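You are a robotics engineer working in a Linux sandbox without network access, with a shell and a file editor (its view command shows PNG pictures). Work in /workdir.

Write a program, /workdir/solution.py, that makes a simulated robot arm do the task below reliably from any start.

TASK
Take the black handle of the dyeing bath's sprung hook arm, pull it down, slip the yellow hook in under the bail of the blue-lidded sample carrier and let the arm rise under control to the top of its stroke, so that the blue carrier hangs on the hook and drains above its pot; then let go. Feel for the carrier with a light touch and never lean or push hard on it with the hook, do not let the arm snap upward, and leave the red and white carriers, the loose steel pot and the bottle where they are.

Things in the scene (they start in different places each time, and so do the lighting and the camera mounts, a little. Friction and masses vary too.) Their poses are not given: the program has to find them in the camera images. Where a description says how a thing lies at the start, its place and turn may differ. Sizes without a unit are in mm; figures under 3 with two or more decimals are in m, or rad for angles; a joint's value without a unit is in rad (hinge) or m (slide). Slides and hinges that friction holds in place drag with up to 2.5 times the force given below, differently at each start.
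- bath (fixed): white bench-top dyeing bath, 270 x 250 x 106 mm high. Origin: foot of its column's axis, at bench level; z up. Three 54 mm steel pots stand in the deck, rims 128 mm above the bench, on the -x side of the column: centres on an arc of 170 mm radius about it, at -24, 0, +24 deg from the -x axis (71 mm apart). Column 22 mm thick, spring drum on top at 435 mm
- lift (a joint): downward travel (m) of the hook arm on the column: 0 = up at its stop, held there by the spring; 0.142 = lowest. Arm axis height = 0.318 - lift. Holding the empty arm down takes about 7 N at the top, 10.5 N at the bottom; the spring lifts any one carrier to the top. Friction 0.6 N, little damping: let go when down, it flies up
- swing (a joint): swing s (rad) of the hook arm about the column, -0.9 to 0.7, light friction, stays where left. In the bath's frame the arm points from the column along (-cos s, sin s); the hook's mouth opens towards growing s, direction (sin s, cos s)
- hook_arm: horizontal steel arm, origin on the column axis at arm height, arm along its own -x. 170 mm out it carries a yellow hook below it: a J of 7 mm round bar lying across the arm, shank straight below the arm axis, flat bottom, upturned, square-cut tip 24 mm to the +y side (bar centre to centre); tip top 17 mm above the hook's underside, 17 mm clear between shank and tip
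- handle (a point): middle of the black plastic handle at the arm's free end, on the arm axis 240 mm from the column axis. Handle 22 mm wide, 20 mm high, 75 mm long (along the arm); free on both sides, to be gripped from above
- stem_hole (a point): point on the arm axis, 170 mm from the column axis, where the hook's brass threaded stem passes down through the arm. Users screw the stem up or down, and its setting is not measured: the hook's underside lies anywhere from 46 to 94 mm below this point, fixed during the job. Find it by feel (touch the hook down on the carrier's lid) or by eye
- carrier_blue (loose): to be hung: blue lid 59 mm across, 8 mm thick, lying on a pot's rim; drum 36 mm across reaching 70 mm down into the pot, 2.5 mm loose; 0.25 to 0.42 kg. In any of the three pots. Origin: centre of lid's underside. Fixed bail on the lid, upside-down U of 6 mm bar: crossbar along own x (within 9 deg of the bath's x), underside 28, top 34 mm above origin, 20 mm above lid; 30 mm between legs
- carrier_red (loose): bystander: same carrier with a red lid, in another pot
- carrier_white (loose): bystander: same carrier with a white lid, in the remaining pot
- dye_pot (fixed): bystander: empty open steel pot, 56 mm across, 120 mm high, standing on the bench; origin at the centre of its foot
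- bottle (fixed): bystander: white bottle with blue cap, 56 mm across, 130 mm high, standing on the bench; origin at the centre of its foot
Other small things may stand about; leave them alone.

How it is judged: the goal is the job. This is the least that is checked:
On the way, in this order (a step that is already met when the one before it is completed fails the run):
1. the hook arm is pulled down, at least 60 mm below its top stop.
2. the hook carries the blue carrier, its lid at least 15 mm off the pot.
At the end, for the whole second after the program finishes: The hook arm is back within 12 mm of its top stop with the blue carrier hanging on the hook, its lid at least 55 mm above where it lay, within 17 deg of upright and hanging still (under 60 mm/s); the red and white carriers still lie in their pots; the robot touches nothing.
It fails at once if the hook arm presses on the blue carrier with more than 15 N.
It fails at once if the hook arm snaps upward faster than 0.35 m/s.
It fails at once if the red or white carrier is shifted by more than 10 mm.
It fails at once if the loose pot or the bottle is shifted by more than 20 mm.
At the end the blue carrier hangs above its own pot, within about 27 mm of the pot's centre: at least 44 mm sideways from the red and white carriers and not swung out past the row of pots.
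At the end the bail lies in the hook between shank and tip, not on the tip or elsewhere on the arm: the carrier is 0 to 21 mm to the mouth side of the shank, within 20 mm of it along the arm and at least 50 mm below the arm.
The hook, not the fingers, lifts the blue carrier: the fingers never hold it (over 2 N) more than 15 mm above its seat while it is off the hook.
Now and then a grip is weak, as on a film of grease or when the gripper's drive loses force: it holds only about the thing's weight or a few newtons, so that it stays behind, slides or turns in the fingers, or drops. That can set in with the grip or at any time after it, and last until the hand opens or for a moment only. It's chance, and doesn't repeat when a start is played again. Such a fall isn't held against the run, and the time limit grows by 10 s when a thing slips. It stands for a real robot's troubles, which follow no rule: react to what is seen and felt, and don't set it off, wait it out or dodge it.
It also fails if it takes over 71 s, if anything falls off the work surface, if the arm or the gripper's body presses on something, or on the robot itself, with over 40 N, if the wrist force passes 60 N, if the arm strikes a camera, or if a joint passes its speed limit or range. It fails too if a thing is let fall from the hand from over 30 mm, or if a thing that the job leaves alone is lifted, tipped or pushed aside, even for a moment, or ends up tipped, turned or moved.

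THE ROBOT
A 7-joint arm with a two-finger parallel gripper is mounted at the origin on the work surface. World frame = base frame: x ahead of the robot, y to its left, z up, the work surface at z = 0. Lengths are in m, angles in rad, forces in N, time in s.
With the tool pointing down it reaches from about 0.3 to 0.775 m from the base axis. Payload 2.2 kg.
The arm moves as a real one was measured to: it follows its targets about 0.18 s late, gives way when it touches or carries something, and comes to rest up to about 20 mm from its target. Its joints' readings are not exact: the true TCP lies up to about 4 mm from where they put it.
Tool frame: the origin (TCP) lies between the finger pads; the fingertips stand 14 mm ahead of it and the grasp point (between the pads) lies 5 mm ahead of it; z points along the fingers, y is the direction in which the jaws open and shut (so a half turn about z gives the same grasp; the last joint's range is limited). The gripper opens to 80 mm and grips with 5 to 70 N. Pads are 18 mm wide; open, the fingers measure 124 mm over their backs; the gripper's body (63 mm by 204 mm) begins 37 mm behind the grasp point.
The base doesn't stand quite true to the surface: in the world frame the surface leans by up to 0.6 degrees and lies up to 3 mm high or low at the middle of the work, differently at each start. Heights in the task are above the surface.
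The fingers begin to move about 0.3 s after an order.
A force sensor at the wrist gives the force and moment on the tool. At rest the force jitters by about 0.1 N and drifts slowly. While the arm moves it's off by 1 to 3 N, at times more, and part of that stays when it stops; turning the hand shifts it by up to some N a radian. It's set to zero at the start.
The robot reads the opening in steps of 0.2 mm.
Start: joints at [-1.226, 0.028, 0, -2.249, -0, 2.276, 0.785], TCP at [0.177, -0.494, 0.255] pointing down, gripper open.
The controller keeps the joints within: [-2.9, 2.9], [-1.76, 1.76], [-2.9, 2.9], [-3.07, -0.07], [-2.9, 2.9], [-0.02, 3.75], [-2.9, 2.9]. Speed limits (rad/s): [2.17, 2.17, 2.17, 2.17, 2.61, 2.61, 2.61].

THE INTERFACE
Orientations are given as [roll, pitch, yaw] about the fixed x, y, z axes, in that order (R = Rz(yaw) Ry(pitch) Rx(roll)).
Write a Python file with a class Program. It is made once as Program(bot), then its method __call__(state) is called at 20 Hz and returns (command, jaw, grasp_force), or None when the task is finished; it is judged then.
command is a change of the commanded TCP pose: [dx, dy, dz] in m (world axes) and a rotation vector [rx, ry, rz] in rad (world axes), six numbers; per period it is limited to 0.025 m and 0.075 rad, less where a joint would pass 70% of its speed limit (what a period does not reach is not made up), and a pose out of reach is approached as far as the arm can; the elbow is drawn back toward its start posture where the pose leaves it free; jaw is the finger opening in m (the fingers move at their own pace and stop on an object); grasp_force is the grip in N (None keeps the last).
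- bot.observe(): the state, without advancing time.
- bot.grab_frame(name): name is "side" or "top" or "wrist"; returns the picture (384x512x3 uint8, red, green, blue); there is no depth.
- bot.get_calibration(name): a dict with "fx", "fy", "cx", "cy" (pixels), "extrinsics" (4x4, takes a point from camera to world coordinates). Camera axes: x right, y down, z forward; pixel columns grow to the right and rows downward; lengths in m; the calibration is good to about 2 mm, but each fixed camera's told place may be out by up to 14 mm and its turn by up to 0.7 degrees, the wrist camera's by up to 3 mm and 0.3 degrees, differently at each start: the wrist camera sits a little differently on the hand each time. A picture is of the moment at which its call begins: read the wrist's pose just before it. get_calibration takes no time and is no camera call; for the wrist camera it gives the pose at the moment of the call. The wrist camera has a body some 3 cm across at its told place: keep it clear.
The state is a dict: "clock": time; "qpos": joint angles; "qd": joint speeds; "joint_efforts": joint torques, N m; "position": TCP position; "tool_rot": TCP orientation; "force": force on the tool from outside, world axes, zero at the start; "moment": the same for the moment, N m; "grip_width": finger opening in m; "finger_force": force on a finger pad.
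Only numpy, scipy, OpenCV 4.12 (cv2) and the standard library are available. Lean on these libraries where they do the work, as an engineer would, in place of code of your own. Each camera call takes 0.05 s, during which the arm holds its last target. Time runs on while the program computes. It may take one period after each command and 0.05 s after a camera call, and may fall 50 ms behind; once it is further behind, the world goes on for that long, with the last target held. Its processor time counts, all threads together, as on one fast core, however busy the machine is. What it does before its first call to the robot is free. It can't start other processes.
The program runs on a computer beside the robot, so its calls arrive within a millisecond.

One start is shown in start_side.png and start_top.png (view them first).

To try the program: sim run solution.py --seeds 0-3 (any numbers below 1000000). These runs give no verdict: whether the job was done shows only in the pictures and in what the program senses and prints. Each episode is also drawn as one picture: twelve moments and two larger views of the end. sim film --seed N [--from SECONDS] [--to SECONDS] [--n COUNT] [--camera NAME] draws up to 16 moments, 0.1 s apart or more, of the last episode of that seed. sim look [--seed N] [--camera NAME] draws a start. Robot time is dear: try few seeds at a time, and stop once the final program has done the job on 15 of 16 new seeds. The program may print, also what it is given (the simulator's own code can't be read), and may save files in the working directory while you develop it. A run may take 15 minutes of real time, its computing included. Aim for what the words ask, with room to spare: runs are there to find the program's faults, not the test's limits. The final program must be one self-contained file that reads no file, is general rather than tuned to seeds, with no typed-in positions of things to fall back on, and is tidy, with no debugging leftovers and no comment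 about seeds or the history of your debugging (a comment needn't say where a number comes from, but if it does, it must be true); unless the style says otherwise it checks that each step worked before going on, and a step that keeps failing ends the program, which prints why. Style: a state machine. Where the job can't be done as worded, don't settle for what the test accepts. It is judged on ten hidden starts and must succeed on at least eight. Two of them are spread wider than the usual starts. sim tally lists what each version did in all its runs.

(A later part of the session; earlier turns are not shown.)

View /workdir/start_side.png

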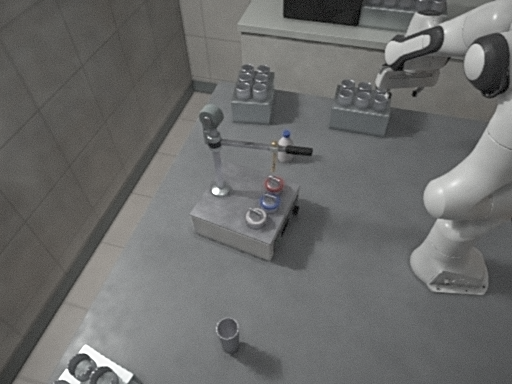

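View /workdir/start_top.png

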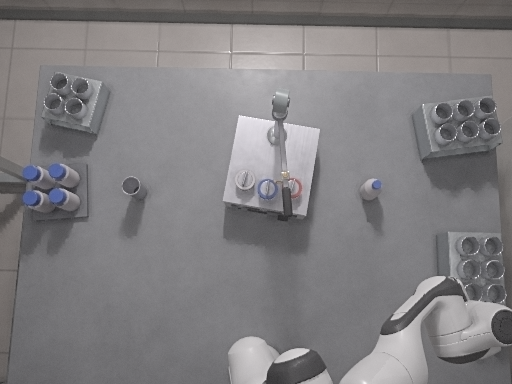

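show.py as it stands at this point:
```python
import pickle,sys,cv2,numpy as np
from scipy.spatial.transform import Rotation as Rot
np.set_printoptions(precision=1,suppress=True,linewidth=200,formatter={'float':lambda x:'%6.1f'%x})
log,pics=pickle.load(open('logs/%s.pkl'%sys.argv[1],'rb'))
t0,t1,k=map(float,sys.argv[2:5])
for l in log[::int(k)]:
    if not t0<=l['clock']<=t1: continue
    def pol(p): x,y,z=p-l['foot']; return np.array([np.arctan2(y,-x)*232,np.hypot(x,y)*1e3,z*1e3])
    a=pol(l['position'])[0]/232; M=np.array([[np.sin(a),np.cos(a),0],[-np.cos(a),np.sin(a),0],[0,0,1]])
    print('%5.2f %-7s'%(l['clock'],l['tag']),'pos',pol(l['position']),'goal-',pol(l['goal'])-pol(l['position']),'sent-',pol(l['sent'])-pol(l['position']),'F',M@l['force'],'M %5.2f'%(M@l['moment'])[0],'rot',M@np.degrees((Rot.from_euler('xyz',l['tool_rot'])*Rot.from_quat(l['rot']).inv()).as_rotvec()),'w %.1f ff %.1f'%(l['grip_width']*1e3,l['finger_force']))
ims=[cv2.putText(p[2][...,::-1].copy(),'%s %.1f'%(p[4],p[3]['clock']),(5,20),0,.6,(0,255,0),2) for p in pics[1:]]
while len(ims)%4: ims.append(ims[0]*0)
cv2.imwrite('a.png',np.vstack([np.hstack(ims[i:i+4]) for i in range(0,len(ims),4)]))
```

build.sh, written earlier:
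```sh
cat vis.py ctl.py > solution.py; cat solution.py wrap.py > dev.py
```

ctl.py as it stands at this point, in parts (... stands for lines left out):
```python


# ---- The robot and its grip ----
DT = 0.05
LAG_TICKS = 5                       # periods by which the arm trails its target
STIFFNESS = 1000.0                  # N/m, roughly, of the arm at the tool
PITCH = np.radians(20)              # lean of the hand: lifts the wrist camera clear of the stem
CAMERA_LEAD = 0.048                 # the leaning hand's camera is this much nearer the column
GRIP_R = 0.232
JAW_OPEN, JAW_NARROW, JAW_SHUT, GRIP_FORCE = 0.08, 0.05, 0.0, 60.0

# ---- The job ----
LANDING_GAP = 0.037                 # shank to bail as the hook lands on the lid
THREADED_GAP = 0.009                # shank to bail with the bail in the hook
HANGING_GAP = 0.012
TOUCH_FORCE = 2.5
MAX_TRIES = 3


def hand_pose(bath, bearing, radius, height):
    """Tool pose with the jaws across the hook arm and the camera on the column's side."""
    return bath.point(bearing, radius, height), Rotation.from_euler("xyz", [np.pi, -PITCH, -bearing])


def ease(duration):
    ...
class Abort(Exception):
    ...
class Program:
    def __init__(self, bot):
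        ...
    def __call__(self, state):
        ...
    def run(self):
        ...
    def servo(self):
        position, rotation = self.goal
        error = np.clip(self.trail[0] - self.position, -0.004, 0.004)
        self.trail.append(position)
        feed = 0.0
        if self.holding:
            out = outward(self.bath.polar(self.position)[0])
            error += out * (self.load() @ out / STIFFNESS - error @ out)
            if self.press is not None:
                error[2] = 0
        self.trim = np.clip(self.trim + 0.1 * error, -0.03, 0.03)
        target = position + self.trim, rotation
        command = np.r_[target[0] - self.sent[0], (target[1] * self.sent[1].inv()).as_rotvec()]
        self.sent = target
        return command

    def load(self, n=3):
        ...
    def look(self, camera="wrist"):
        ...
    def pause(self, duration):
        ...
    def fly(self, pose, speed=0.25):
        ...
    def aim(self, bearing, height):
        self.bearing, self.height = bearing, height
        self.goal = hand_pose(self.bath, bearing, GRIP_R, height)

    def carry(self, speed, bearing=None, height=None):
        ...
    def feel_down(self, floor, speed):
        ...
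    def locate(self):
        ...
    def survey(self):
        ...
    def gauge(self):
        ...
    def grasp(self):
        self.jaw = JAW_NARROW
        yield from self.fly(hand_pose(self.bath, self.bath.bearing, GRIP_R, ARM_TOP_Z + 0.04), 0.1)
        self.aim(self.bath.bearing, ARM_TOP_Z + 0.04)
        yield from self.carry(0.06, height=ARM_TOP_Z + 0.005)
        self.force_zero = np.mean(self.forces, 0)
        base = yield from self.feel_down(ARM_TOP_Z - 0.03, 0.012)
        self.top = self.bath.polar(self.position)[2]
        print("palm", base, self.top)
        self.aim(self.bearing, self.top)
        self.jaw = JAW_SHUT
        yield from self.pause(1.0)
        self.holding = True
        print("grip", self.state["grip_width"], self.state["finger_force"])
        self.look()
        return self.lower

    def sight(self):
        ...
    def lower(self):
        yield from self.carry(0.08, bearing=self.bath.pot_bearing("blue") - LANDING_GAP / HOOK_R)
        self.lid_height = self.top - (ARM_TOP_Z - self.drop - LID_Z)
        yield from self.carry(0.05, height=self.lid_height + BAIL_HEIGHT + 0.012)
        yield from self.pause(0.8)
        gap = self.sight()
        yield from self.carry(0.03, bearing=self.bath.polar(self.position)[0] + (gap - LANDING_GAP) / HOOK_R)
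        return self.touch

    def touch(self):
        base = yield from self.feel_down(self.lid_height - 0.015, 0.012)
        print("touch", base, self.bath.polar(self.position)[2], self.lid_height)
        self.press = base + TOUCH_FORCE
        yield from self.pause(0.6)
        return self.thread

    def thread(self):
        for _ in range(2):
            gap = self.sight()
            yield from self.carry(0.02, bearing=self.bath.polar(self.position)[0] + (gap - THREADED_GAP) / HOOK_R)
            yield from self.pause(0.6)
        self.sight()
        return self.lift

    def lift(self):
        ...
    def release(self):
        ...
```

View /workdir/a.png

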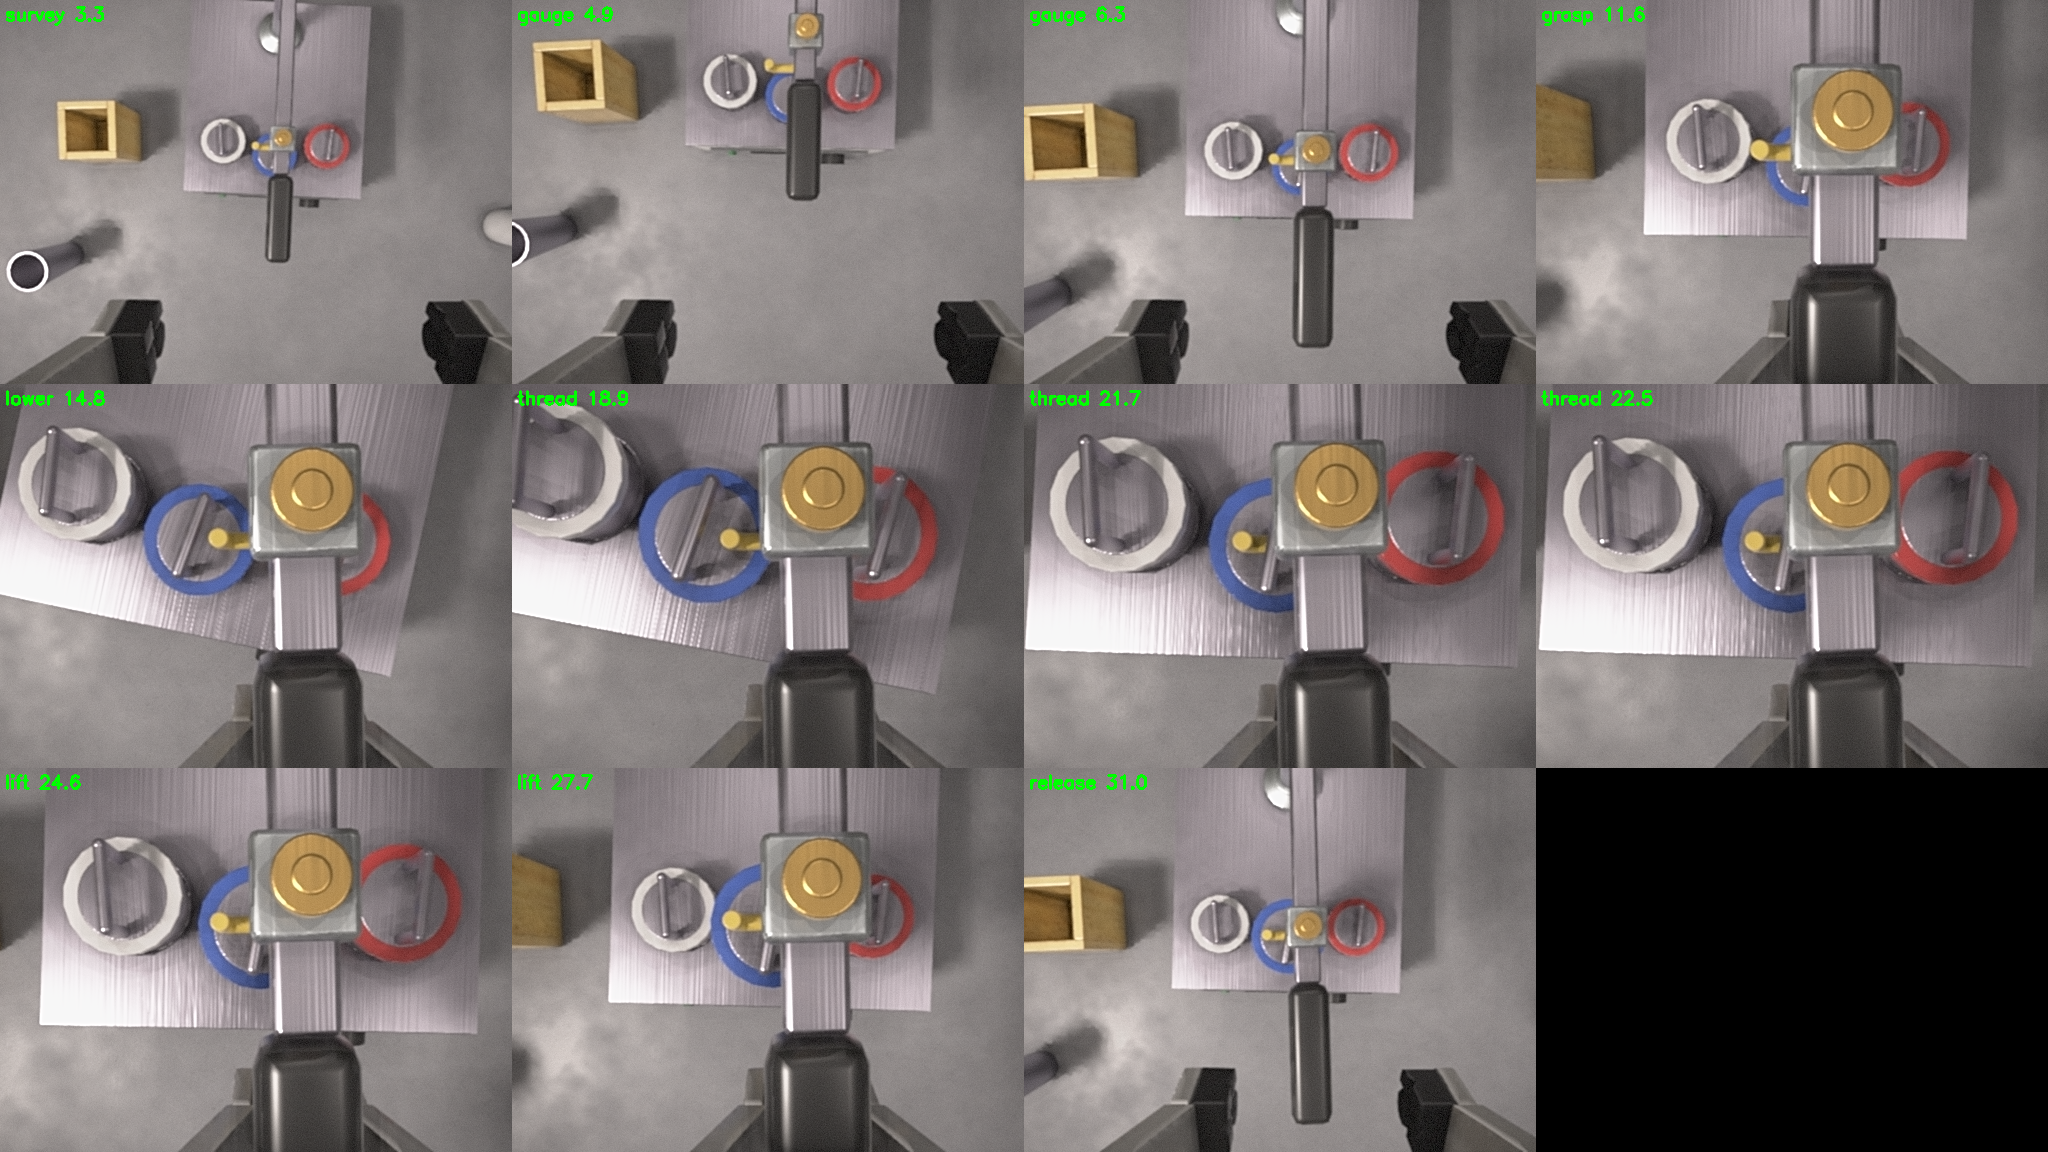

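```bash
cd /workdir; cat > ik.py <<'E'
import numpy as np
from scipy.spatial.transform import Rotation as Rot
DH=[(0,.333,0),(0,0,-1),(0,.316,1),(.0825,0,1),(-.0825,.384,-1),(0,0,1),(.088,0,1)]
def fk(q):
    T=np.eye(4);Z=[];P=[]
    for (a,d,al),t in zip(DH,q):
        al*=np.pi/2;ca,sa,c,s=np.cos(al),np.sin(al),np.cos(t),np.sin(t)
        T=T@np.array([[c,-s,0,a],[s*ca,c*ca,-sa,-d*sa],[s*sa,c*sa,ca,d*ca],[0,0,0,1]]);Z.append(T[:3,2]);P.append(T[:3,3])
    p=T[:3,3]+T[:3,2]*.2054;R=T[:3,:3]@Rot.from_euler('z',-np.pi/4).as_matrix()
    return p,R,np.array([np.r_[np.cross(z,p-o),z] for z,o in zip(Z,P)]).T
q0=np.array([-1.226,.028,0,-2.249,0,2.276,.785]);print(fk(q0)[0])
def ik(p,R):
    q=np.array([0,-.3,0,-2.5,0,2.5,.78])
    for _ in range(200):
        pp,RR,J=fk(q);e=np.r_[p-pp,Rot.from_matrix(R@RR.T).as_rotvec()];Ji=np.linalg.pinv(J)
        q=q+.3*Ji@e+.05*(np.eye(7)-Ji@J)@((q0-q)*[0,1,1,1,1,1,1])
    return q
np.set_printoptions(precision=2,suppress=True)
for c in(.60,.62,.64,.68,.76):
  for pt in(25,30,35):
    print(c,pt,*[ik(np.array([c-.225*np.cos(a),.225*np.sin(a),.168]),Rot.from_euler('xyz',[np.pi,-np.radians(pt),-a]).as_matrix()) for a in(0,.9)])
E
python3 ik.py
python3 - <<'E'
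s=open('ctl.py').read()
s=s.replace("def hand_pose(bath, bearing, radius, height):","def hand_pose(bath, bearing, radius, height, pitch=PITCH):").replace("[np.pi, -PITCH,","[np.pi, -pitch,")
s=s.replace("GRIP_R = 0.232","GRIP_R = 0.225; GP=np.radians(35)").replace("0.0, 60.0","0.0, 25.0").replace("STIFFNESS = 1000.0","STIFFNESS = 600.0")
s=s.replace("GRIP_R, height)\n\n    def carry","GRIP_R, height, GP)\n\n    def carry").replace("GRIP_R, ARM_TOP_Z + 0.04), 0.1","GRIP_R, ARM_TOP_Z + 0.04, GP), 0.1").replace("height=ARM_TOP_Z + 0.005","height=ARM_TOP_Z + 0.012")
i=s.index("        error = np.clip(self.trail"); j=s.index("        command = np.r_")
s=s[:i]+'''        error = np.clip(self.trail[0] - self.position, -0.005, 0.005)
        self.trail.append(position)
        if self.holding:
            out = outward(self.bath.polar(self.position)[0])
            error += out * (self.load(2) @ out / STIFFNESS - error @ out)
            if self.press is not None:
                error[2] = (self.load(2)[2] + self.force_zero[2] - self.press) / STIFFNESS
        self.trim = np.clip(self.trim + 0.08 * error, -0.03, 0.03)
        target = position + self.trim + 0.4 * error, rotation
'''+s[j:]
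s=s.replace("self.press = base + TOUCH_FORCE","self.press = base + 2.0").replace("self.carry(0.02, bearing","self.carry(0.012, bearing").replace("self.carry(0.08, bearing","self.carry(0.06, bearing")
open('ctl.py','w').write(s)
E
sed -i 's/\*232/*225/; s/\/232/\/225/' show.py
sh build.sh; sim run dev.py --seeds 1; python3 show.py $(ls -t logs | head -1 | cut -d. -f1) 8 99 4
```

View /workdir/a.png

```text
[ 0.17738723 -0.49391869  0.25465026]
0.6 25 [ 0.   -0.21 -0.   -3.05  0.    3.28  0.79] [ 0.7   0.11 -0.26 -2.44 -0.73  2.52  2.73]
0.6 30 [ 0.   -0.16 -0.   -3.08  0.    3.44  0.79] [ 0.72  0.11 -0.26 -2.43 -0.85  2.47  2.85]
0.6 35 [ 0.   -0.09 -0.   -3.1   0.    3.62  0.79] [ 0.75  0.13 -0.26 -2.43 -0.95  2.42  2.95]
0.62 25 [ 0.   -0.15 -0.   -2.99  0.    3.27  0.79] [ 0.81  0.16 -0.39 -2.39 -0.67  2.53  2.67]
0.62 30 [ 0.   -0.11 -0.   -3.02  0.    3.43  0.79] [ 0.83  0.16 -0.39 -2.38 -0.8   2.49  2.8 ]
0.62 35 [ 0.   -0.05 -0.   -3.04  0.    3.6   0.79] [ 0.84  0.17 -0.38 -2.37 -0.91  2.44  2.91]
0.64 25 [ 0.   -0.1  -0.   -2.93  0.    3.26  0.79] [ 0.98  0.22 -0.58 -2.34 -0.57  2.56  2.59]
0.64 30 [ 0.   -0.07 -0.   -2.96  0.    3.42  0.79] [ 0.99  0.23 -0.57 -2.33 -0.72  2.53  2.72]
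0.64 35 [ 0.   -0.01 -0.   -2.98  0.    3.58  0.79] [ 0.98  0.23 -0.54 -2.33 -0.85  2.48  2.84]
0.68 25 [-0.   -0.01  0.   -2.8   0.    3.23  0.79] [ 1.42  0.51 -1.03 -2.24  0.01  2.62  2.15]
0.68 30 [-0.    0.02  0.   -2.84  0.    3.38  0.79] [ 1.54  0.63 -1.13 -2.25  0.1   2.64  2.12]
0.68 35 [-0.    0.06  0.   -2.86  0.    3.54  0.79] [ 1.6   0.72 -1.18 -2.26  0.1   2.66  2.16]
0.76 25 [ 0.    0.16 -0.   -2.55  0.    3.15  0.79] [ 1.1   0.62 -0.81 -1.96  0.03  2.54  2.08]
0.76 30 [-0.    0.18  0.   -2.58  0.    3.29  0.79] [ 1.23  0.7  -0.93 -1.98  0.06  2.57  2.1 ]
0.76 35 [-0.    0.21  0.   -2.61  0.    3.43  0.79] [ 1.32  0.79 -1.02 -1.99  0.1   2.59  2.11]
seed 1: ran (35.03 s, 0.18 s of it while the program computed)
  peaks (forces smoothed over 0.04 s; joint_speed as a share of its limit): {'wrist_N': 17.26, 'joint_speed': 0.43}
  printed:
    log 24624485
    survey 0.14601386 0.3990357 0.4889588952064514 Bath(foot=array([0.6382, 0.1032, 0.    ]), yaw=np.float64(0.22632913892187578), lids=('blue', 'white', 'red'), bearing=np.float64(-0.525630749895268))
    gauge 0.49061521887779236 Bath(foot=array([0.6387, 0.1012, 0.    ]), yaw=np.float64(0.23093056999368625), lids=('blue', 'white', 'red'), bearing=np.float64(-0.526392349766529))
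    gauge 0.5122251510620117 Bath(foot=array([0.6398, 0.1072, 0.    ]), yaw=np.float64(0.2337538904085317), lids=('blue', 'white', 'red'), bearing=np.float64(-0.530092268660495))
    hook [-0.002   0.0005  0.054 ] 0.56466675
    palm 1.9719862848171128 0.3064809994255768
    grip 0.021792 25.018166254776588
    sight [-0.006   0.0035  0.054 ] 0.7194708 [-0.0004  0.0055  0.    ] 0.7453729510307312 0.0391601645879408
    touch 12.220485374257605 0.18247365209123914 0.17848099942557683
    sight [-0.0065  0.0045  0.054 ] 0.7110701 [0.0005 0.0058 0.    ] 0.6747831702232361 0.034725568558805306
    sight [-0.0065  0.0045  0.054 ] 0.55806476 [0.001  0.0066 0.    ] 0.4233255386352539 0.009979181633596042
    sight [-0.006   0.0045  0.054 ] 0.5694275 [0.0009 0.0065 0.    ] 0.4151371419429779 0.009418128328330222
seed 1 drawn, picture: /workdir/pics/film_19_1.png
1 run
 8.18 grasp   pos [-117.4  225.8  349.4] goal- [  -1.9   -0.8  -17.6] sent- [  -0.6   -2.4  -16.2] F [   5.2   -1.2    2.1] M  0.83 rot [   0.6   -0.2   -0.6] w 49.9 ff 0.0
 8.38 grasp   pos [-117.4  226.7  336.6] goal- [  -1.9   -1.7   -7.8] sent- [  -1.3   -4.0   -7.1] F [   5.3   -0.7    2.1] M  0.89 rot [   0.5   -0.3   -0.5] w 49.9 ff 0.0
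 8.58 grasp   pos [-118.0  225.6  329.5] goal- [  -1.2   -0.6   -3.1] sent- [  -0.8   -2.9   -1.6] F [   5.4   -1.2    1.5] M  0.86 rot [   0.7   -0.3   -0.5] w 49.9 ff 0.0
 8.78 grasp   pos [-118.5  225.3  328.0] goal- [  -0.8   -0.3   -4.0] sent- [  -0.5   -2.6   -3.0] F [   5.4   -1.1    1.8] M  0.85 rot [   0.7   -0.3   -0.5] w 49.9 ff 0.0
 8.98 grasp   pos [-118.8  225.3  326.6] goal- [  -0.5   -0.3   -5.0] sent- [  -0.2   -2.6   -5.0] F [   5.4   -0.9    1.8] M  0.85 rot [   0.6   -0.4   -0.5] w 49.9 ff 0.0
 9.18 grasp   pos [-118.8  225.2  323.2] goal- [  -0.5   -0.2   -4.0] sent- [  -0.5   -2.6   -4.1] F [   5.1   -1.2    2.0] M  0.86 rot [   0.6   -0.4   -0.5] w 49.9 ff 0.0
 9.38 grasp   pos [-118.9  225.0  320.3] goal- [  -0.4   -0.0   -3.5] sent- [  -0.4   -2.4   -3.6] F [   5.5   -0.8    1.8] M  0.86 rot [   0.6   -0.4   -0.5] w 49.9 ff 0.0
 9.58 grasp   pos [-119.1  225.0  318.0] goal- [  -0.2    0.0   -3.6] sent- [  -0.3   -2.3   -3.9] F [   5.6   -1.2    2.2] M  0.85 rot [   0.6   -0.4   -0.5] w 49.9 ff 0.0
 9.78 grasp   pos [-119.1  225.0  315.5] goal- [  -0.2   -0.0   -3.5] sent- [  -0.3   -2.4   -4.0] F [   5.2   -0.9    2.2] M  0.86 rot [   0.6   -0.4   -0.5] w 49.9 ff 0.0
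 9.98 grasp   pos [-119.1  225.0  313.0] goal- [  -0.2    0.0   -3.4] sent- [  -0.4   -2.3   -3.9] F [   5.4   -1.0    1.5] M  0.86 rot [   0.6   -0.4   -0.5] w 49.9 ff 0.0
10.18 grasp   pos [-119.1  224.9  310.5] goal- [  -0.1    0.1   -3.3] sent- [  -0.3   -2.2   -3.9] F [   5.2   -1.3    2.2] M  0.86 rot [   0.6   -0.4   -0.4] w 49.9 ff 0.0
10.38 grasp   pos [-119.2  224.9  308.2] goal- [  -0.1    0.1   -3.4] sent- [  -0.3   -2.1   -4.1] F [   5.1   -1.0    2.6] M  0.82 rot [   0.5   -0.4   -0.4] w 49.9 ff 0.0
10.58 grasp   pos [-119.4  224.4  307.6] goal- [   0.1    0.6   -5.2] sent- [   0.1   -1.3   -7.1] F [   5.4   -0.9    3.6] M  0.78 rot [   0.3   -0.4   -0.5] w 49.9 ff 0.0
10.78 grasp   pos [-119.5  224.3  306.5] goal- [   0.2    0.7    0.0] sent- [   0.3   -1.0   -3.4] F [   5.7   -0.3    5.1] M  0.75 rot [   0.0   -0.4   -0.5] w 49.9 ff 0.0
10.98 grasp   pos [-119.6  224.3  306.0] goal- [   0.3    0.7    0.5] sent- [   0.4   -0.7   -5.0] F [   5.4   -0.6    6.1] M  0.63 rot [  -0.1   -0.4   -0.5] w 49.9 ff 0.0
11.18 grasp   pos [-119.6  224.3  306.0] goal- [   0.3    0.7    0.5] sent- [   0.5   -0.4   -2.6] F [   5.6   -0.6    5.8] M  0.66 rot [  -0.1   -0.4   -0.5] w 43.8 ff 0.0
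11.38 grasp   pos [-119.6  224.3  306.0] goal- [   0.3    0.7    0.5] sent- [   0.6   -0.2   -2.5] F [   6.1   -0.5    6.4] M  0.60 rot [  -0.1   -0.4   -0.5] w 24.3 ff 1.4
11.58 grasp   pos [-119.5  224.2  306.0] goal- [   0.3    0.8    0.5] sent- [   0.6    0.1   -2.3] F [   6.7    0.9    5.9] M  0.87 rot [  -0.1   -0.3   -0.4] w 21.8 ff 25.0
11.78 lower   pos [-119.5  224.2  306.0] goal- [  -0.0    0.8    0.5] sent- [   0.5    1.6   -2.1] F [   6.6    1.0    5.7] M  0.87 rot [  -0.1   -0.3   -0.5] w 21.8 ff 25.0
12.03 lower   pos [-119.5  224.2  306.0] goal- [  -5.8    0.8    0.5] sent- [  -5.2    2.4   -2.0] F [   6.2    0.6    5.8] M  0.84 rot [  -0.1   -0.3   -1.9] w 21.8 ff 25.0
12.23 lower   pos [-120.7  224.3  306.4] goal- [ -16.1    0.7    0.1] sent- [ -17.3   -3.9   -2.4] F [   6.2   -7.1    3.5] M  0.39 rot [  -0.2    0.1   -4.2] w 21.8 ff 25.0
12.43 lower   pos [-130.0  224.1  305.9] goal- [ -21.6    0.9    0.6] sent- [ -24.7   -3.3   -1.6] F [   5.6   -3.7    4.6] M  0.64 rot [  -0.2    0.0   -5.7] w 21.8 ff 25.0
12.63 lower   pos [-145.4  223.8  305.7] goal- [ -21.9    1.2    0.8] sent- [ -25.8   -5.1   -1.1] F [   5.9   -4.3    4.4] M  0.76 rot [  -0.1   -0.1   -6.0] w 21.8 ff 25.0
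12.83 lower   pos [-161.6  223.7  305.3] goal- [ -20.0    1.3    1.2] sent- [ -24.6   -4.6   -0.2] F [   5.2   -4.3    3.8] M  0.89 rot [  -0.0   -0.2   -5.7] w 21.8 ff 25.0
13.03 lower   pos [-176.5  223.6  305.0] goal- [ -15.3    1.4    1.4] sent- [ -20.7   -4.2    0.6] F [   5.8   -2.2    4.4] M  1.12 rot [   0.1   -0.3   -4.7] w 21.8 ff 25.0
13.23 lower   pos [-188.3  223.5  304.8] goal- [  -7.5    1.5    1.7] sent- [ -13.3   -2.7    1.5] F [   5.4   -1.6    4.1] M  1.27 rot [   0.2   -0.3   -2.8] w 21.8 ff 25.0
13.43 lower   pos [-194.5  223.6  304.8] goal- [  -1.3    1.4   -1.0] sent- [  -7.4   -2.8   -0.7] F [   6.2   -2.0    4.1] M  1.09 rot [   0.3   -0.3   -1.4] w 21.8 ff 25.0
13.63 lower   pos [-195.8  223.5  304.2] goal- [  -0.0    1.5   -7.5] sent- [  -5.7   -2.0   -7.1] F [   6.4   -1.6    5.0] M  1.02 rot [   0.2   -0.3   -1.0] w 21.8 ff 25.0
13.83 lower   pos [-196.3  223.5  302.3] goal- [   0.5    1.5  -16.2] sent- [  -4.9   -1.0  -18.1] F [   6.5   -1.2    7.6] M  0.79 rot [  -0.2   -0.2   -1.0] w 21.8 ff 25.0
14.03 lower   pos [-197.2  223.3  297.7] goal- [   1.4    1.7  -24.2] sent- [  -3.3    0.5  -28.3] F [   7.1   -0.7   10.1] M  0.90 rot [  -0.8   -0.1   -0.7] w 21.8 ff 25.1
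14.23 lower   pos [-197.7  223.4  285.6] goal- [   1.9    1.6  -25.8] sent- [  -2.0    1.0  -31.5] F [   6.3   -1.2   11.0] M  0.89 rot [  -0.9   -0.4   -0.5] w 21.8 ff 25.1
14.43 lower   pos [-198.6  223.4  271.2] goal- [   2.8    1.6  -25.0] sent- [   0.0    2.4  -32.3] F [   6.9   -1.2   10.1] M  0.89 rot [  -1.0   -0.5   -0.3] w 21.8 ff 25.1
14.63 lower   pos [-198.5  223.5  256.5] goal- [   2.7    1.5  -22.6] sent- [   0.7    2.6  -31.5] F [   6.5   -1.6   10.8] M  0.81 rot [  -1.0   -0.5   -0.2] w 21.8 ff 25.1
14.83 lower   pos [-198.2  223.6  243.0] goal- [   2.3    1.4  -18.8] sent- [   1.1    3.4  -29.3] F [   6.0   -1.8   11.0] M  0.68 rot [  -1.1   -0.5   -0.2] w 21.8 ff 25.1
15.03 lower   pos [-197.9  223.6  231.6] goal- [   2.1    1.4  -13.6] sent- [   1.5    4.1  -25.6] F [   5.3   -1.3   11.2] M  0.59 rot [  -1.1   -0.5   -0.2] w 21.8 ff 25.1
15.23 lower   pos [-197.7  223.7  223.3] goal- [   1.9    1.3   -6.9] sent- [   1.7    4.0  -20.1] F [   5.5   -2.3   10.7] M  0.44 rot [  -1.0   -0.5   -0.2] w 21.8 ff 25.1
15.43 lower   pos [-197.5  223.7  219.8] goal- [   1.7    1.3   -3.3] sent- [   2.1    4.2  -17.3] F [   4.9   -2.2   11.4] M  0.40 rot [  -1.0   -0.4   -0.2] w 21.8 ff 25.1
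15.63 lower   pos [-197.6  223.7  219.5] goal- [   1.8    1.3   -3.0] sent- [   2.7    4.6  -17.9] F [   5.0   -2.2   11.0] M  0.44 rot [  -1.0   -0.4   -0.2] w 21.8 ff 25.1
15.83 lower   pos [-197.5  223.7  219.2] goal- [   1.7    1.3   -2.8] sent- [   3.1    4.8  -18.4] F [   4.9   -2.3   11.2] M  0.38 rot [  -1.0   -0.4   -0.2] w 21.8 ff 25.1
16.03 lower   pos [-197.3  223.7  218.6] goal- [   1.7    1.3   -2.1] sent- [   3.5    5.1  -18.3] F [   5.1   -2.1   11.2] M  0.36 rot [  -1.0   -0.4   -0.2] w 21.8 ff 25.1
16.28 touch   pos [-196.9  223.7  217.9] goal- [   2.5    1.3   -2.1] sent- [   4.5    5.3  -18.5] F [   5.0   -2.3   11.3] M  0.32 rot [  -1.0   -0.4   -0.0] w 21.8 ff 25.1
16.48 touch   pos [-195.9  223.7  216.7] goal- [   1.5    1.3   -3.2] sent- [   4.1    5.6  -19.4] F [   4.8   -2.3   11.4] M  0.29 rot [  -1.0   -0.4   -0.2] w 21.8 ff 25.1
16.68 touch   pos [-195.2  223.7  215.6] goal- [   0.8    1.3   -4.6] sent- [   3.4    5.3  -21.6] F [   4.8   -2.7   11.8] M  0.30 rot [  -1.1   -0.4   -0.4] w 21.8 ff 25.1
16.88 touch   pos [-194.9  223.7  213.2] goal- [   0.5    1.3   -4.5] sent- [   3.2    5.3  -22.1] F [   4.6   -2.9   11.7] M  0.29 rot [  -1.1   -0.3   -0.4] w 21.8 ff 25.1
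17.08 touch   pos [-194.7  223.7  209.9] goal- [   0.2    1.3   -3.6] sent- [   3.0    5.3  -21.2] F [   4.6   -2.7   11.5] M  0.24 rot [  -1.1   -0.4   -0.5] w 21.8 ff 25.0
17.28 touch   pos [-194.5  223.8  207.4] goal- [   0.1    1.2   -3.6] sent- [   2.8    4.9  -21.2] F [   4.5   -3.0   11.8] M  0.21 rot [  -1.1   -0.4   -0.5] w 21.8 ff 25.0
17.48 touch   pos [-194.3  223.8  205.2] goal- [  -0.1    1.2   -3.7] sent- [   2.6    4.9  -21.7] F [   4.4   -3.2   11.7] M  0.21 rot [  -1.1   -0.4   -0.5] w 21.8 ff 25.0
17.68 touch   pos [-194.2  223.8  202.6] goal- [  -0.3    1.2   -3.6] sent- [   2.3    4.8  -21.7] F [   4.8   -2.8   11.7] M  0.20 rot [  -1.1   -0.4   -0.5] w 21.8 ff 25.0
17.88 touch   pos [-193.9  223.8  200.1] goal- [  -0.5    1.2   -3.4] sent- [   1.8    4.1  -21.6] F [   4.4   -3.5   12.2] M  0.15 rot [  -1.1   -0.4   -0.6] w 21.8 ff 25.0
18.08 touch   pos [-193.7  223.8  197.7] goal- [  -0.7    1.2   -3.4] sent- [   1.4    4.1  -21.7] F [   4.5   -3.1   11.9] M  0.12 rot [  -1.0   -0.4   -0.6] w 21.8 ff 25.0
18.28 touch   pos [-193.5  223.8  195.3] goal- [  -0.9    1.2   -3.4] sent- [   0.8    3.9  -21.9] F [   4.2   -3.2   12.3] M  0.06 rot [  -1.0   -0.4   -0.7] w 21.8 ff 25.0
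18.48 touch   pos [-193.3  223.8  192.9] goal- [  -1.1    1.2   -3.4] sent- [   0.1    3.7  -22.0] F [   4.3   -3.0   12.3] M  0.01 rot [  -1.0   -0.4   -0.7] w 21.8 ff 25.0
18.68 touch   pos [-193.0  223.8  190.5] goal- [  -1.4    1.2   -3.4] sent- [  -0.6    3.1  -22.2] F [   3.8   -3.5   12.2] M -0.06 rot [  -1.0   -0.4   -0.7] w 21.8 ff 25.0
18.88 touch   pos [-192.8  223.8  188.1] goal- [  -1.7    1.2   -3.4] sent- [  -1.5    2.8  -22.3] F [   3.7   -3.4   12.3] M -0.11 rot [  -1.0   -0.4   -0.8] w 21.8 ff 25.0
19.08 touch   pos [-192.7  223.8  185.8] goal- [  -1.7    1.2   -3.5] sent- [  -2.1    2.8  -22.5] F [   3.8   -3.1   12.1] M -0.10 rot [  -1.0   -0.4   -0.8] w 21.8 ff 25.0
19.28 touch   pos [-192.8  223.9  183.2] goal- [  -1.6    1.1   -3.3] sent- [  -2.5    2.4  -22.4] F [   4.2   -3.4   12.2] M -0.11 rot [  -1.0   -0.4   -0.7] w 21.8 ff 25.0
19.48 touch   pos [-193.1  223.8  182.5] goal- [  -1.3    1.2   -5.0] sent- [  -2.5    3.4  -25.2] F [   5.9   -1.9   14.8] M -0.10 rot [  -1.1   -0.3   -0.7] w 21.8 ff 25.0
19.68 touch   pos [-193.2  223.8  182.4] goal- [  -1.2    1.2   -4.9] sent- [  -2.8    3.8  -22.2] F [   6.5   -2.0   16.0] M -0.15 rot [  -1.2   -0.3   -0.7] w 21.8 ff 25.0
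19.88 touch   pos [-193.2  223.8  182.4] goal- [  -1.2    1.2   -4.9] sent- [  -3.2    4.0  -21.6] F [   6.4   -2.3   15.7] M -0.10 rot [  -1.2   -0.3   -0.7] w 21.8 ff 25.0
20.08 touch   pos [-193.2  223.8  182.4] goal- [  -1.2    1.2   -4.9] sent- [  -3.6    4.1  -21.2] F [   6.3   -2.5   15.2] M -0.06 rot [  -1.3   -0.3   -0.7] w 21.8 ff 25.0
20.33 thread  pos [-193.2  223.8  182.4] goal- [  -0.8    1.2   -4.9] sent- [  -3.6    4.1  -21.0] F [   6.3   -2.5   14.8] M  0.02 rot [  -1.3   -0.3   -0.6] w 21.8 ff 25.0
20.53 thread  pos [-193.2  223.8  182.4] goal- [   0.4    1.2   -4.9] sent- [  -2.7    4.2  -21.0] F [   6.4   -2.4   14.5] M  0.08 rot [  -1.3   -0.3   -0.3] w 21.8 ff 25.1
20.73 thread  pos [-193.3  223.8  182.4] goal- [   2.3    1.2   -5.0] sent- [  -0.4    5.2  -20.8] F [   7.0   -1.6   14.7] M  0.14 rot [  -1.3   -0.3    0.2] w 21.8 ff 25.1
20.93 thread  pos [-193.3  223.8  182.4] goal- [   4.8    1.2   -4.9] sent- [   3.0    6.4  -20.3] F [   7.5   -0.9   15.4] M  0.08 rot [  -1.3   -0.2    0.7] w 21.8 ff 25.1
21.13 thread  pos [-193.3  223.7  182.3] goal- [   7.6    1.3   -4.8] sent- [   7.6    8.8  -16.1] F [   8.2    0.2   18.4] M -0.13 rot [  -1.3   -0.2    1.1] w 21.8 ff 25.3
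21.33 thread  pos [-192.5  223.7  182.4] goal- [   9.9    1.3   -4.9] sent- [  12.1    8.6  -16.8] F [   5.7   -1.2   16.2] M -0.14 rot [  -1.3   -0.0    1.5] w 21.8 ff 25.5
21.53 thread  pos [-189.2  223.8  182.5] goal- [   9.9    1.2   -5.0] sent- [  13.8    9.1  -15.7] F [   5.6   -2.3   15.9] M -0.10 rot [  -1.3    0.1    1.5] w 21.8 ff 25.7
21.73 thread  pos [-185.2  223.8  182.5] goal- [   9.3    1.2   -5.1] sent- [  14.5    9.0  -15.0] F [   4.8   -2.1   16.1] M -0.04 rot [  -1.4    0.2    1.4] w 21.8 ff 25.6
21.93 thread  pos [-181.4  223.9  182.6] goal- [   8.8    1.1   -5.2] sent- [  15.2    8.4  -15.2] F [   4.8   -2.9   14.8] M -0.04 rot [  -1.4    0.2    1.4] w 21.8 ff 25.6
22.13 thread  pos [-177.5  223.9  182.7] goal- [   8.2    1.1   -5.2] sent- [  15.7    8.3  -14.8] F [   4.5   -2.9   14.8] M  0.02 rot [  -1.5    0.3    1.3] w 21.8 ff 25.6
22.33 thread  pos [-173.7  224.0  182.7] goal- [   7.3    1.0   -5.3] sent- [  15.6    8.4  -14.2] F [   4.2   -2.6   15.2] M  0.07 rot [  -1.5    0.3    1.2] w 21.8 ff 25.3
22.53 thread  pos [-170.2  224.0  182.8] goal- [   6.5    1.0   -5.3] sent- [  15.6    8.3  -14.1] F [   4.2   -2.3   15.2] M -0.02 rot [  -1.5    0.4    1.0] w 21.8 ff 25.3
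22.73 thread  pos [-167.1  224.1  182.9] goal- [   5.5    0.9   -5.4] sent- [  15.3    8.0  -14.1] F [   3.7   -2.5   14.4] M  0.09 rot [  -1.5    0.5    0.8] w 21.8 ff 25.3
22.93 thread  pos [-164.5  224.1  182.9] goal- [   4.5    0.9   -5.4] sent- [  14.9    7.5  -13.8] F [   3.8   -2.9   14.9] M  0.11 rot [  -1.5    0.5    0.6] w 21.8 ff 25.3
23.13 thread  pos [-162.5  224.2  183.0] goal- [   3.3    0.8   -5.5] sent- [  14.2    7.5  -14.0] F [   3.9   -2.3   14.2] M  0.13 rot [  -1.5    0.6    0.4] w 21.8 ff 25.3
23.33 thread  pos [-161.2  224.2  183.0] goal- [   2.0    0.8   -5.5] sent- [  13.5    7.6  -13.6] F [   3.7   -2.1   14.6] M  0.13 rot [  -1.5    0.6    0.1] w 21.8 ff 25.3
23.53 thread  pos [-160.5  224.2  183.0] goal- [   1.4    0.8   -5.5] sent- [  13.2    7.4  -13.8] F [   3.3   -2.2   14.2] M  0.12 rot [  -1.5    0.6   -0.0] w 21.8 ff 25.3
23.73 thread  pos [-160.2  224.2  183.0] goal- [   1.1    0.8   -5.5] sent- [  13.1    7.6  -13.8] F [   3.4   -2.0   14.1] M  0.16 rot [  -1.5    0.7   -0.1] w 21.8 ff 25.3
23.98 thread  pos [-159.9  224.2  183.0] goal- [   1.0    0.8   -5.5] sent- [  13.1    7.6  -13.7] F [   3.3   -2.0   14.3] M  0.14 rot [  -1.4    0.7   -0.1] w 21.8 ff 25.3
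24.18 thread  pos [-159.7  224.2  183.0] goal- [   1.0    0.8   -5.5] sent- [  13.3    7.8  -13.7] F [   3.3   -1.7   14.5] M  0.15 rot [  -1.4    0.7   -0.1] w 21.8 ff 25.3
24.38 thread  pos [-159.3  224.2  183.0] goal- [   0.6    0.8   -5.5] sent- [  13.1    7.6  -13.9] F [   3.2   -2.1   13.9] M  0.13 rot [  -1.4    0.7   -0.1] w 21.8 ff 25.3
24.58 thread  pos [-159.2  224.2  183.0] goal- [   0.5    0.8   -5.5] sent- [  13.1    7.7  -13.8] F [   3.2   -2.0   14.1] M  0.15 rot [  -1.4    0.7   -0.2] w 21.8 ff 25.3
24.83 lift    pos [-159.1  224.2  183.0] goal- [   0.4    0.8   -5.0] sent- [  13.2    7.6  -16.1] F [   3.2   -1.9   14.1] M  0.15 rot [  -1.4    0.7   -0.2] w 21.8 ff 25.3
25.03 lift    pos [-158.8  224.2  182.9] goal- [   0.1    0.8   -1.3] sent- [  12.8    8.4  -14.0] F [   3.3   -1.6   15.3] M  0.14 rot [  -1.5    0.6   -0.3] w 21.8 ff 25.3
25.23 lift    pos [-158.7  224.2  183.0] goal- [  -0.0    0.8    4.8] sent- [  12.6    7.6   -8.2] F [   3.2   -2.3   13.5] M  0.28 rot [  -1.5    0.6   -0.3] w 21.8 ff 25.3
25.43 lift    pos [-157.9  224.2  183.5] goal- [  -0.8    0.8   12.0] sent- [  11.5    7.1    1.2] F [   3.4   -2.5   10.8] M  0.69 rot [  -1.5    0.5   -0.5] w 21.8 ff 25.3
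25.63 lift    pos [-157.9  224.3  188.8] goal- [  -0.8    0.7   14.6] sent- [  11.1    7.2    6.1] F [   3.9   -1.6   10.1] M  0.57 rot [  -1.2    0.5   -0.6] w 21.8 ff 25.3
25.83 lift    pos [-157.6  224.3  198.9] goal- [  -1.1    0.7   11.5] sent- [  10.5    6.5    3.3] F [   3.8   -3.1    8.5] M  0.60 rot [  -1.0    0.7   -0.6] w 21.8 ff 25.3
26.03 lift    pos [-157.2  224.3  204.8] goal- [  -1.5    0.7   10.7] sent- [   9.4    6.0    4.1] F [   3.7   -2.5    7.5] M  0.52 rot [  -0.7    0.8   -0.8] w 21.8 ff 25.2
26.23 lift    pos [-157.3  224.3  210.1] goal- [  -1.4    0.7    7.4] sent- [   9.2    5.8    2.4] F [   4.3   -2.7    6.9] M  0.45 rot [  -0.6    0.8   -0.7] w 21.8 ff 25.2
26.43 lift    pos [-157.3  224.2  214.8] goal- [  -1.4    0.8    2.7] sent- [   8.8    5.6   -2.0] F [   4.2   -2.2    7.1] M  0.52 rot [  -0.7    0.8   -0.7] w 21.8 ff 25.2
26.63 lift    pos [-157.3  224.2  215.7] goal- [  -1.4    0.8    1.7] sent- [   8.3    5.2   -2.7] F [   4.2   -2.5    7.1] M  0.52 rot [  -0.7    0.8   -0.7] w 21.8 ff 25.2
26.88 lift    pos [-157.3  224.2  215.8] goal- [  -1.4    0.8    2.1] sent- [   7.9    4.7   -1.8] F [   4.0   -2.7    7.3] M  0.44 rot [  -0.7    0.7   -0.7] w 21.8 ff 25.2
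27.08 lift    pos [-157.4  224.2  216.0] goal- [  -1.3    0.8    4.5] sent- [   7.5    4.3    1.0] F [   4.2   -2.4    7.0] M  0.47 rot [  -0.6    0.7   -0.7] w 21.8 ff 25.2
27.28 lift    pos [-157.6  224.2  217.8] goal- [  -1.1    0.8    7.6] sent- [   7.6    5.0    4.8] F [   5.2   -1.4    6.6] M  0.55 rot [  -0.5    0.7   -0.6] w 21.8 ff 25.1
27.48 lift    pos [-157.8  224.2  222.4] goal- [  -0.9    0.8    9.8] sent- [   7.5    5.0    7.4] F [   5.6   -1.6    6.6] M  0.54 rot [  -0.5    0.6   -0.6] w 21.8 ff 25.1
27.68 lift    pos [-157.9  224.2  229.4] goal- [  -0.8    0.8   11.0] sent- [   7.4    5.1    8.7] F [   5.5   -1.8    7.2] M  0.58 rot [  -0.4    0.6   -0.5] w 21.8 ff 25.1
27.88 lift    pos [-158.1  224.2  237.5] goal- [  -0.6    0.8   12.0] sent- [   7.4    5.0    9.9] F [   5.7   -2.0    6.3] M  0.62 rot [  -0.4    0.5   -0.5] w 21.8 ff 25.1
28.08 lift    pos [-158.2  224.1  246.4] goal- [  -0.5    0.9   12.9] sent- [   7.5    4.8   11.1] F [   5.4   -2.2    6.3] M  0.67 rot [  -0.4    0.5   -0.5] w 21.8 ff 25.0
28.28 lift    pos [-158.4  224.1  255.9] goal- [  -0.3    0.9   13.2] sent- [   7.5    5.1   11.7] F [   5.0   -1.7    6.0] M  0.72 rot [  -0.4    0.5   -0.5] w 21.8 ff 25.0
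28.48 lift    pos [-158.2  224.1  265.9] goal- [  -0.5    0.9   12.9] sent- [   7.2    4.1   11.7] F [   4.4   -3.4    6.0] M  0.58 rot [  -0.4    0.5   -0.6] w 21.8 ff 25.0
28.68 lift    pos [-157.8  224.1  275.5] goal- [  -0.9    0.9   12.3] sent- [   6.5    2.5   11.3] F [   3.7   -4.1    5.4] M  0.48 rot [  -0.3    0.6   -0.7] w 21.8 ff 25.1
28.88 lift    pos [-157.3  224.1  283.9] goal- [  -1.4    0.9   11.8] sent- [   5.4    1.1   11.6] F [   3.2   -3.9    5.7] M  0.56 rot [  -0.3    0.6   -0.8] w 21.8 ff 25.1
29.08 lift    pos [-157.4  224.0  291.6] goal- [  -1.3    1.0   10.4] sent- [   5.2    0.6   11.0] F [   3.5   -3.5    5.2] M  0.63 rot [  -0.3    0.6   -0.8] w 21.8 ff 25.1
29.28 lift    pos [-157.6  224.0  298.4] goal- [  -1.1    1.0    7.9] sent- [   5.0    0.6    9.3] F [   4.1   -2.7    5.1] M  0.73 rot [  -0.3    0.6   -0.8] w 21.8 ff 25.1
29.48 lift    pos [-157.7  224.0  303.5] goal- [  -1.0    1.0    4.9] sent- [   4.8   -0.1    6.8] F [   3.9   -3.2    4.5] M  1.01 rot [  -0.3    0.6   -0.9] w 21.8 ff 25.1
29.68 lift    pos [-157.7  224.0  304.2] goal- [  -1.0    1.0    4.3] sent- [   4.4   -1.0    8.0] F [   3.8   -2.8    3.7] M  0.97 rot [  -0.1    0.5   -0.8] w 21.8 ff 25.0
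29.88 lift    pos [-157.8  224.1  304.6] goal- [  -0.9    0.9    3.9] sent- [   4.3   -1.1    8.9] F [   4.0   -2.8    3.1] M  0.99 rot [   0.0    0.5   -0.8] w 21.8 ff 25.0
30.08 lift    pos [-157.8  224.1  304.9] goal- [  -0.9    0.9    3.6] sent- [   4.0   -1.3    9.6] F [   4.2   -2.3    2.9] M  1.04 rot [   0.1    0.4   -0.8] w 21.8 ff 25.0
30.28 lift    pos [-157.9  224.1  305.2] goal- [  -0.8    0.9    3.3] sent- [   3.8   -1.6   10.3] F [   4.3   -2.5    2.4] M  1.07 rot [   0.2    0.4   -0.8] w 21.8 ff 25.0
30.48 lift    pos [-157.9  224.1  305.4] goal- [  -0.8    0.9    3.0] sent- [   3.6   -2.0   11.0] F [   4.5   -2.7    2.0] M  1.11 rot [   0.2    0.4   -0.7] w 21.8 ff 25.0
30.73 release pos [-157.9  224.1  305.7] goal- [  -0.8    0.9    2.8] sent- [   3.4   -1.1   11.6] F [   4.7   -2.8    1.6] M  1.10 rot [   0.3    0.3   -0.7] w 21.8 ff 25.0
30.93 release pos [-157.9  224.1  305.9] goal- [  -0.8    0.9    2.6] sent- [   3.2   -0.8   12.1] F [   4.4   -3.4    1.2] M  1.08 rot [   0.3    0.3   -0.7] w 21.8 ff 25.0
31.13 release pos [-157.7  223.9  308.2] goal- [  -1.0    1.1    0.2] sent- [   2.6   -0.2    9.2] F [   5.4   -1.9    1.5] M  0.87 rot [   0.2    0.6   -0.4] w 37.5 ff 0.0
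31.33 release pos [-158.1  224.4  309.0] goal- [  -0.6    0.6   -0.5] sent- [   2.9   -0.6    8.1] F [   5.3   -1.6    1.5] M  0.89 rot [   0.2    0.6   -0.4] w 49.7 ff 0.0
31.53 release pos [-158.2  224.5  308.9] goal- [  -0.5    0.5   -0.4] sent- [   2.8   -0.6    8.1] F [   5.3   -1.6    1.6] M  0.88 rot [   0.1    0.6   -0.3] w 49.9 ff 0.0
31.73 release pos [-158.2  224.6  308.7] goal- [  -0.5    0.4    2.7] sent- [   2.7   -0.6   11.1] F [   5.5   -1.4    1.8] M  0.88 rot [   0.1    0.6   -0.2] w 49.9 ff 0.0
31.93 release pos [-158.5  225.1  309.4] goal- [  -0.2   -0.1   13.6] sent- [   3.0   -1.2   22.3] F [   5.5   -1.7    1.1] M  0.90 rot [   0.3    0.7   -0.0] w 49.9 ff 0.0
32.13 release pos [-158.1  224.2  318.1] goal- [  -0.6    0.8   22.6] sent- [   2.2    0.1   32.0] F [   5.2   -1.3    0.9] M  0.89 rot [   0.3    0.8    0.1] w 49.9 ff 0.0
32.33 release pos [-157.1  221.8  336.5] goal- [  -1.6    3.2   25.1] sent- [   0.6    4.3   33.8] F [   5.6   -1.9    1.7] M  0.87 rot [   0.1    0.7    0.3] w 49.9 ff 0.0
32.53 release pos [-157.4  222.3  357.5] goal- [  -1.3    2.7   25.3] sent- [   0.4    4.5   33.3] F [   5.4   -1.4    1.2] M  0.89 rot [  -0.2    0.7    0.4] w 49.9 ff 0.0
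32.73 release pos [-158.1  223.6  378.5] goal- [  -0.6    1.4   23.0] sent- [   1.1    3.2   30.9] F [   5.1   -1.2    2.0] M  0.89 rot [  -0.4    0.7    0.4] w 49.9 ff 0.0
32.93 release pos [-158.1  223.6  397.9] goal- [  -0.6    1.4   17.1] sent- [   0.9    3.8   24.8] F [   5.7   -1.7    2.5] M  0.88 rot [  -0.6    0.6    0.4] w 49.9 ff 0.0
33.13 release pos [-158.1  223.4  412.3] goal- [  -0.6    1.6    7.7] sent- [   0.7    4.4   15.6] F [   5.2   -1.3    1.6] M  0.88 rot [  -0.7    0.7    0.5] w 49.9 ff 0.0
33.33 release pos [-158.7  224.0  419.0] goal- [   0.0    1.0    1.0] sent- [   1.5    4.0    9.3] F [   5.2   -1.6    2.2] M  0.88 rot [  -0.8    0.7    0.4] w 49.9 ff 0.0
33.53 release pos [-159.4  225.0  419.3] goal- [   0.7    0.0    0.7] sent- [   2.7    2.8    9.3] F [   5.7   -1.4    1.6] M  0.90 rot [  -0.7    0.7    0.4] w 49.9 ff 0.0
```

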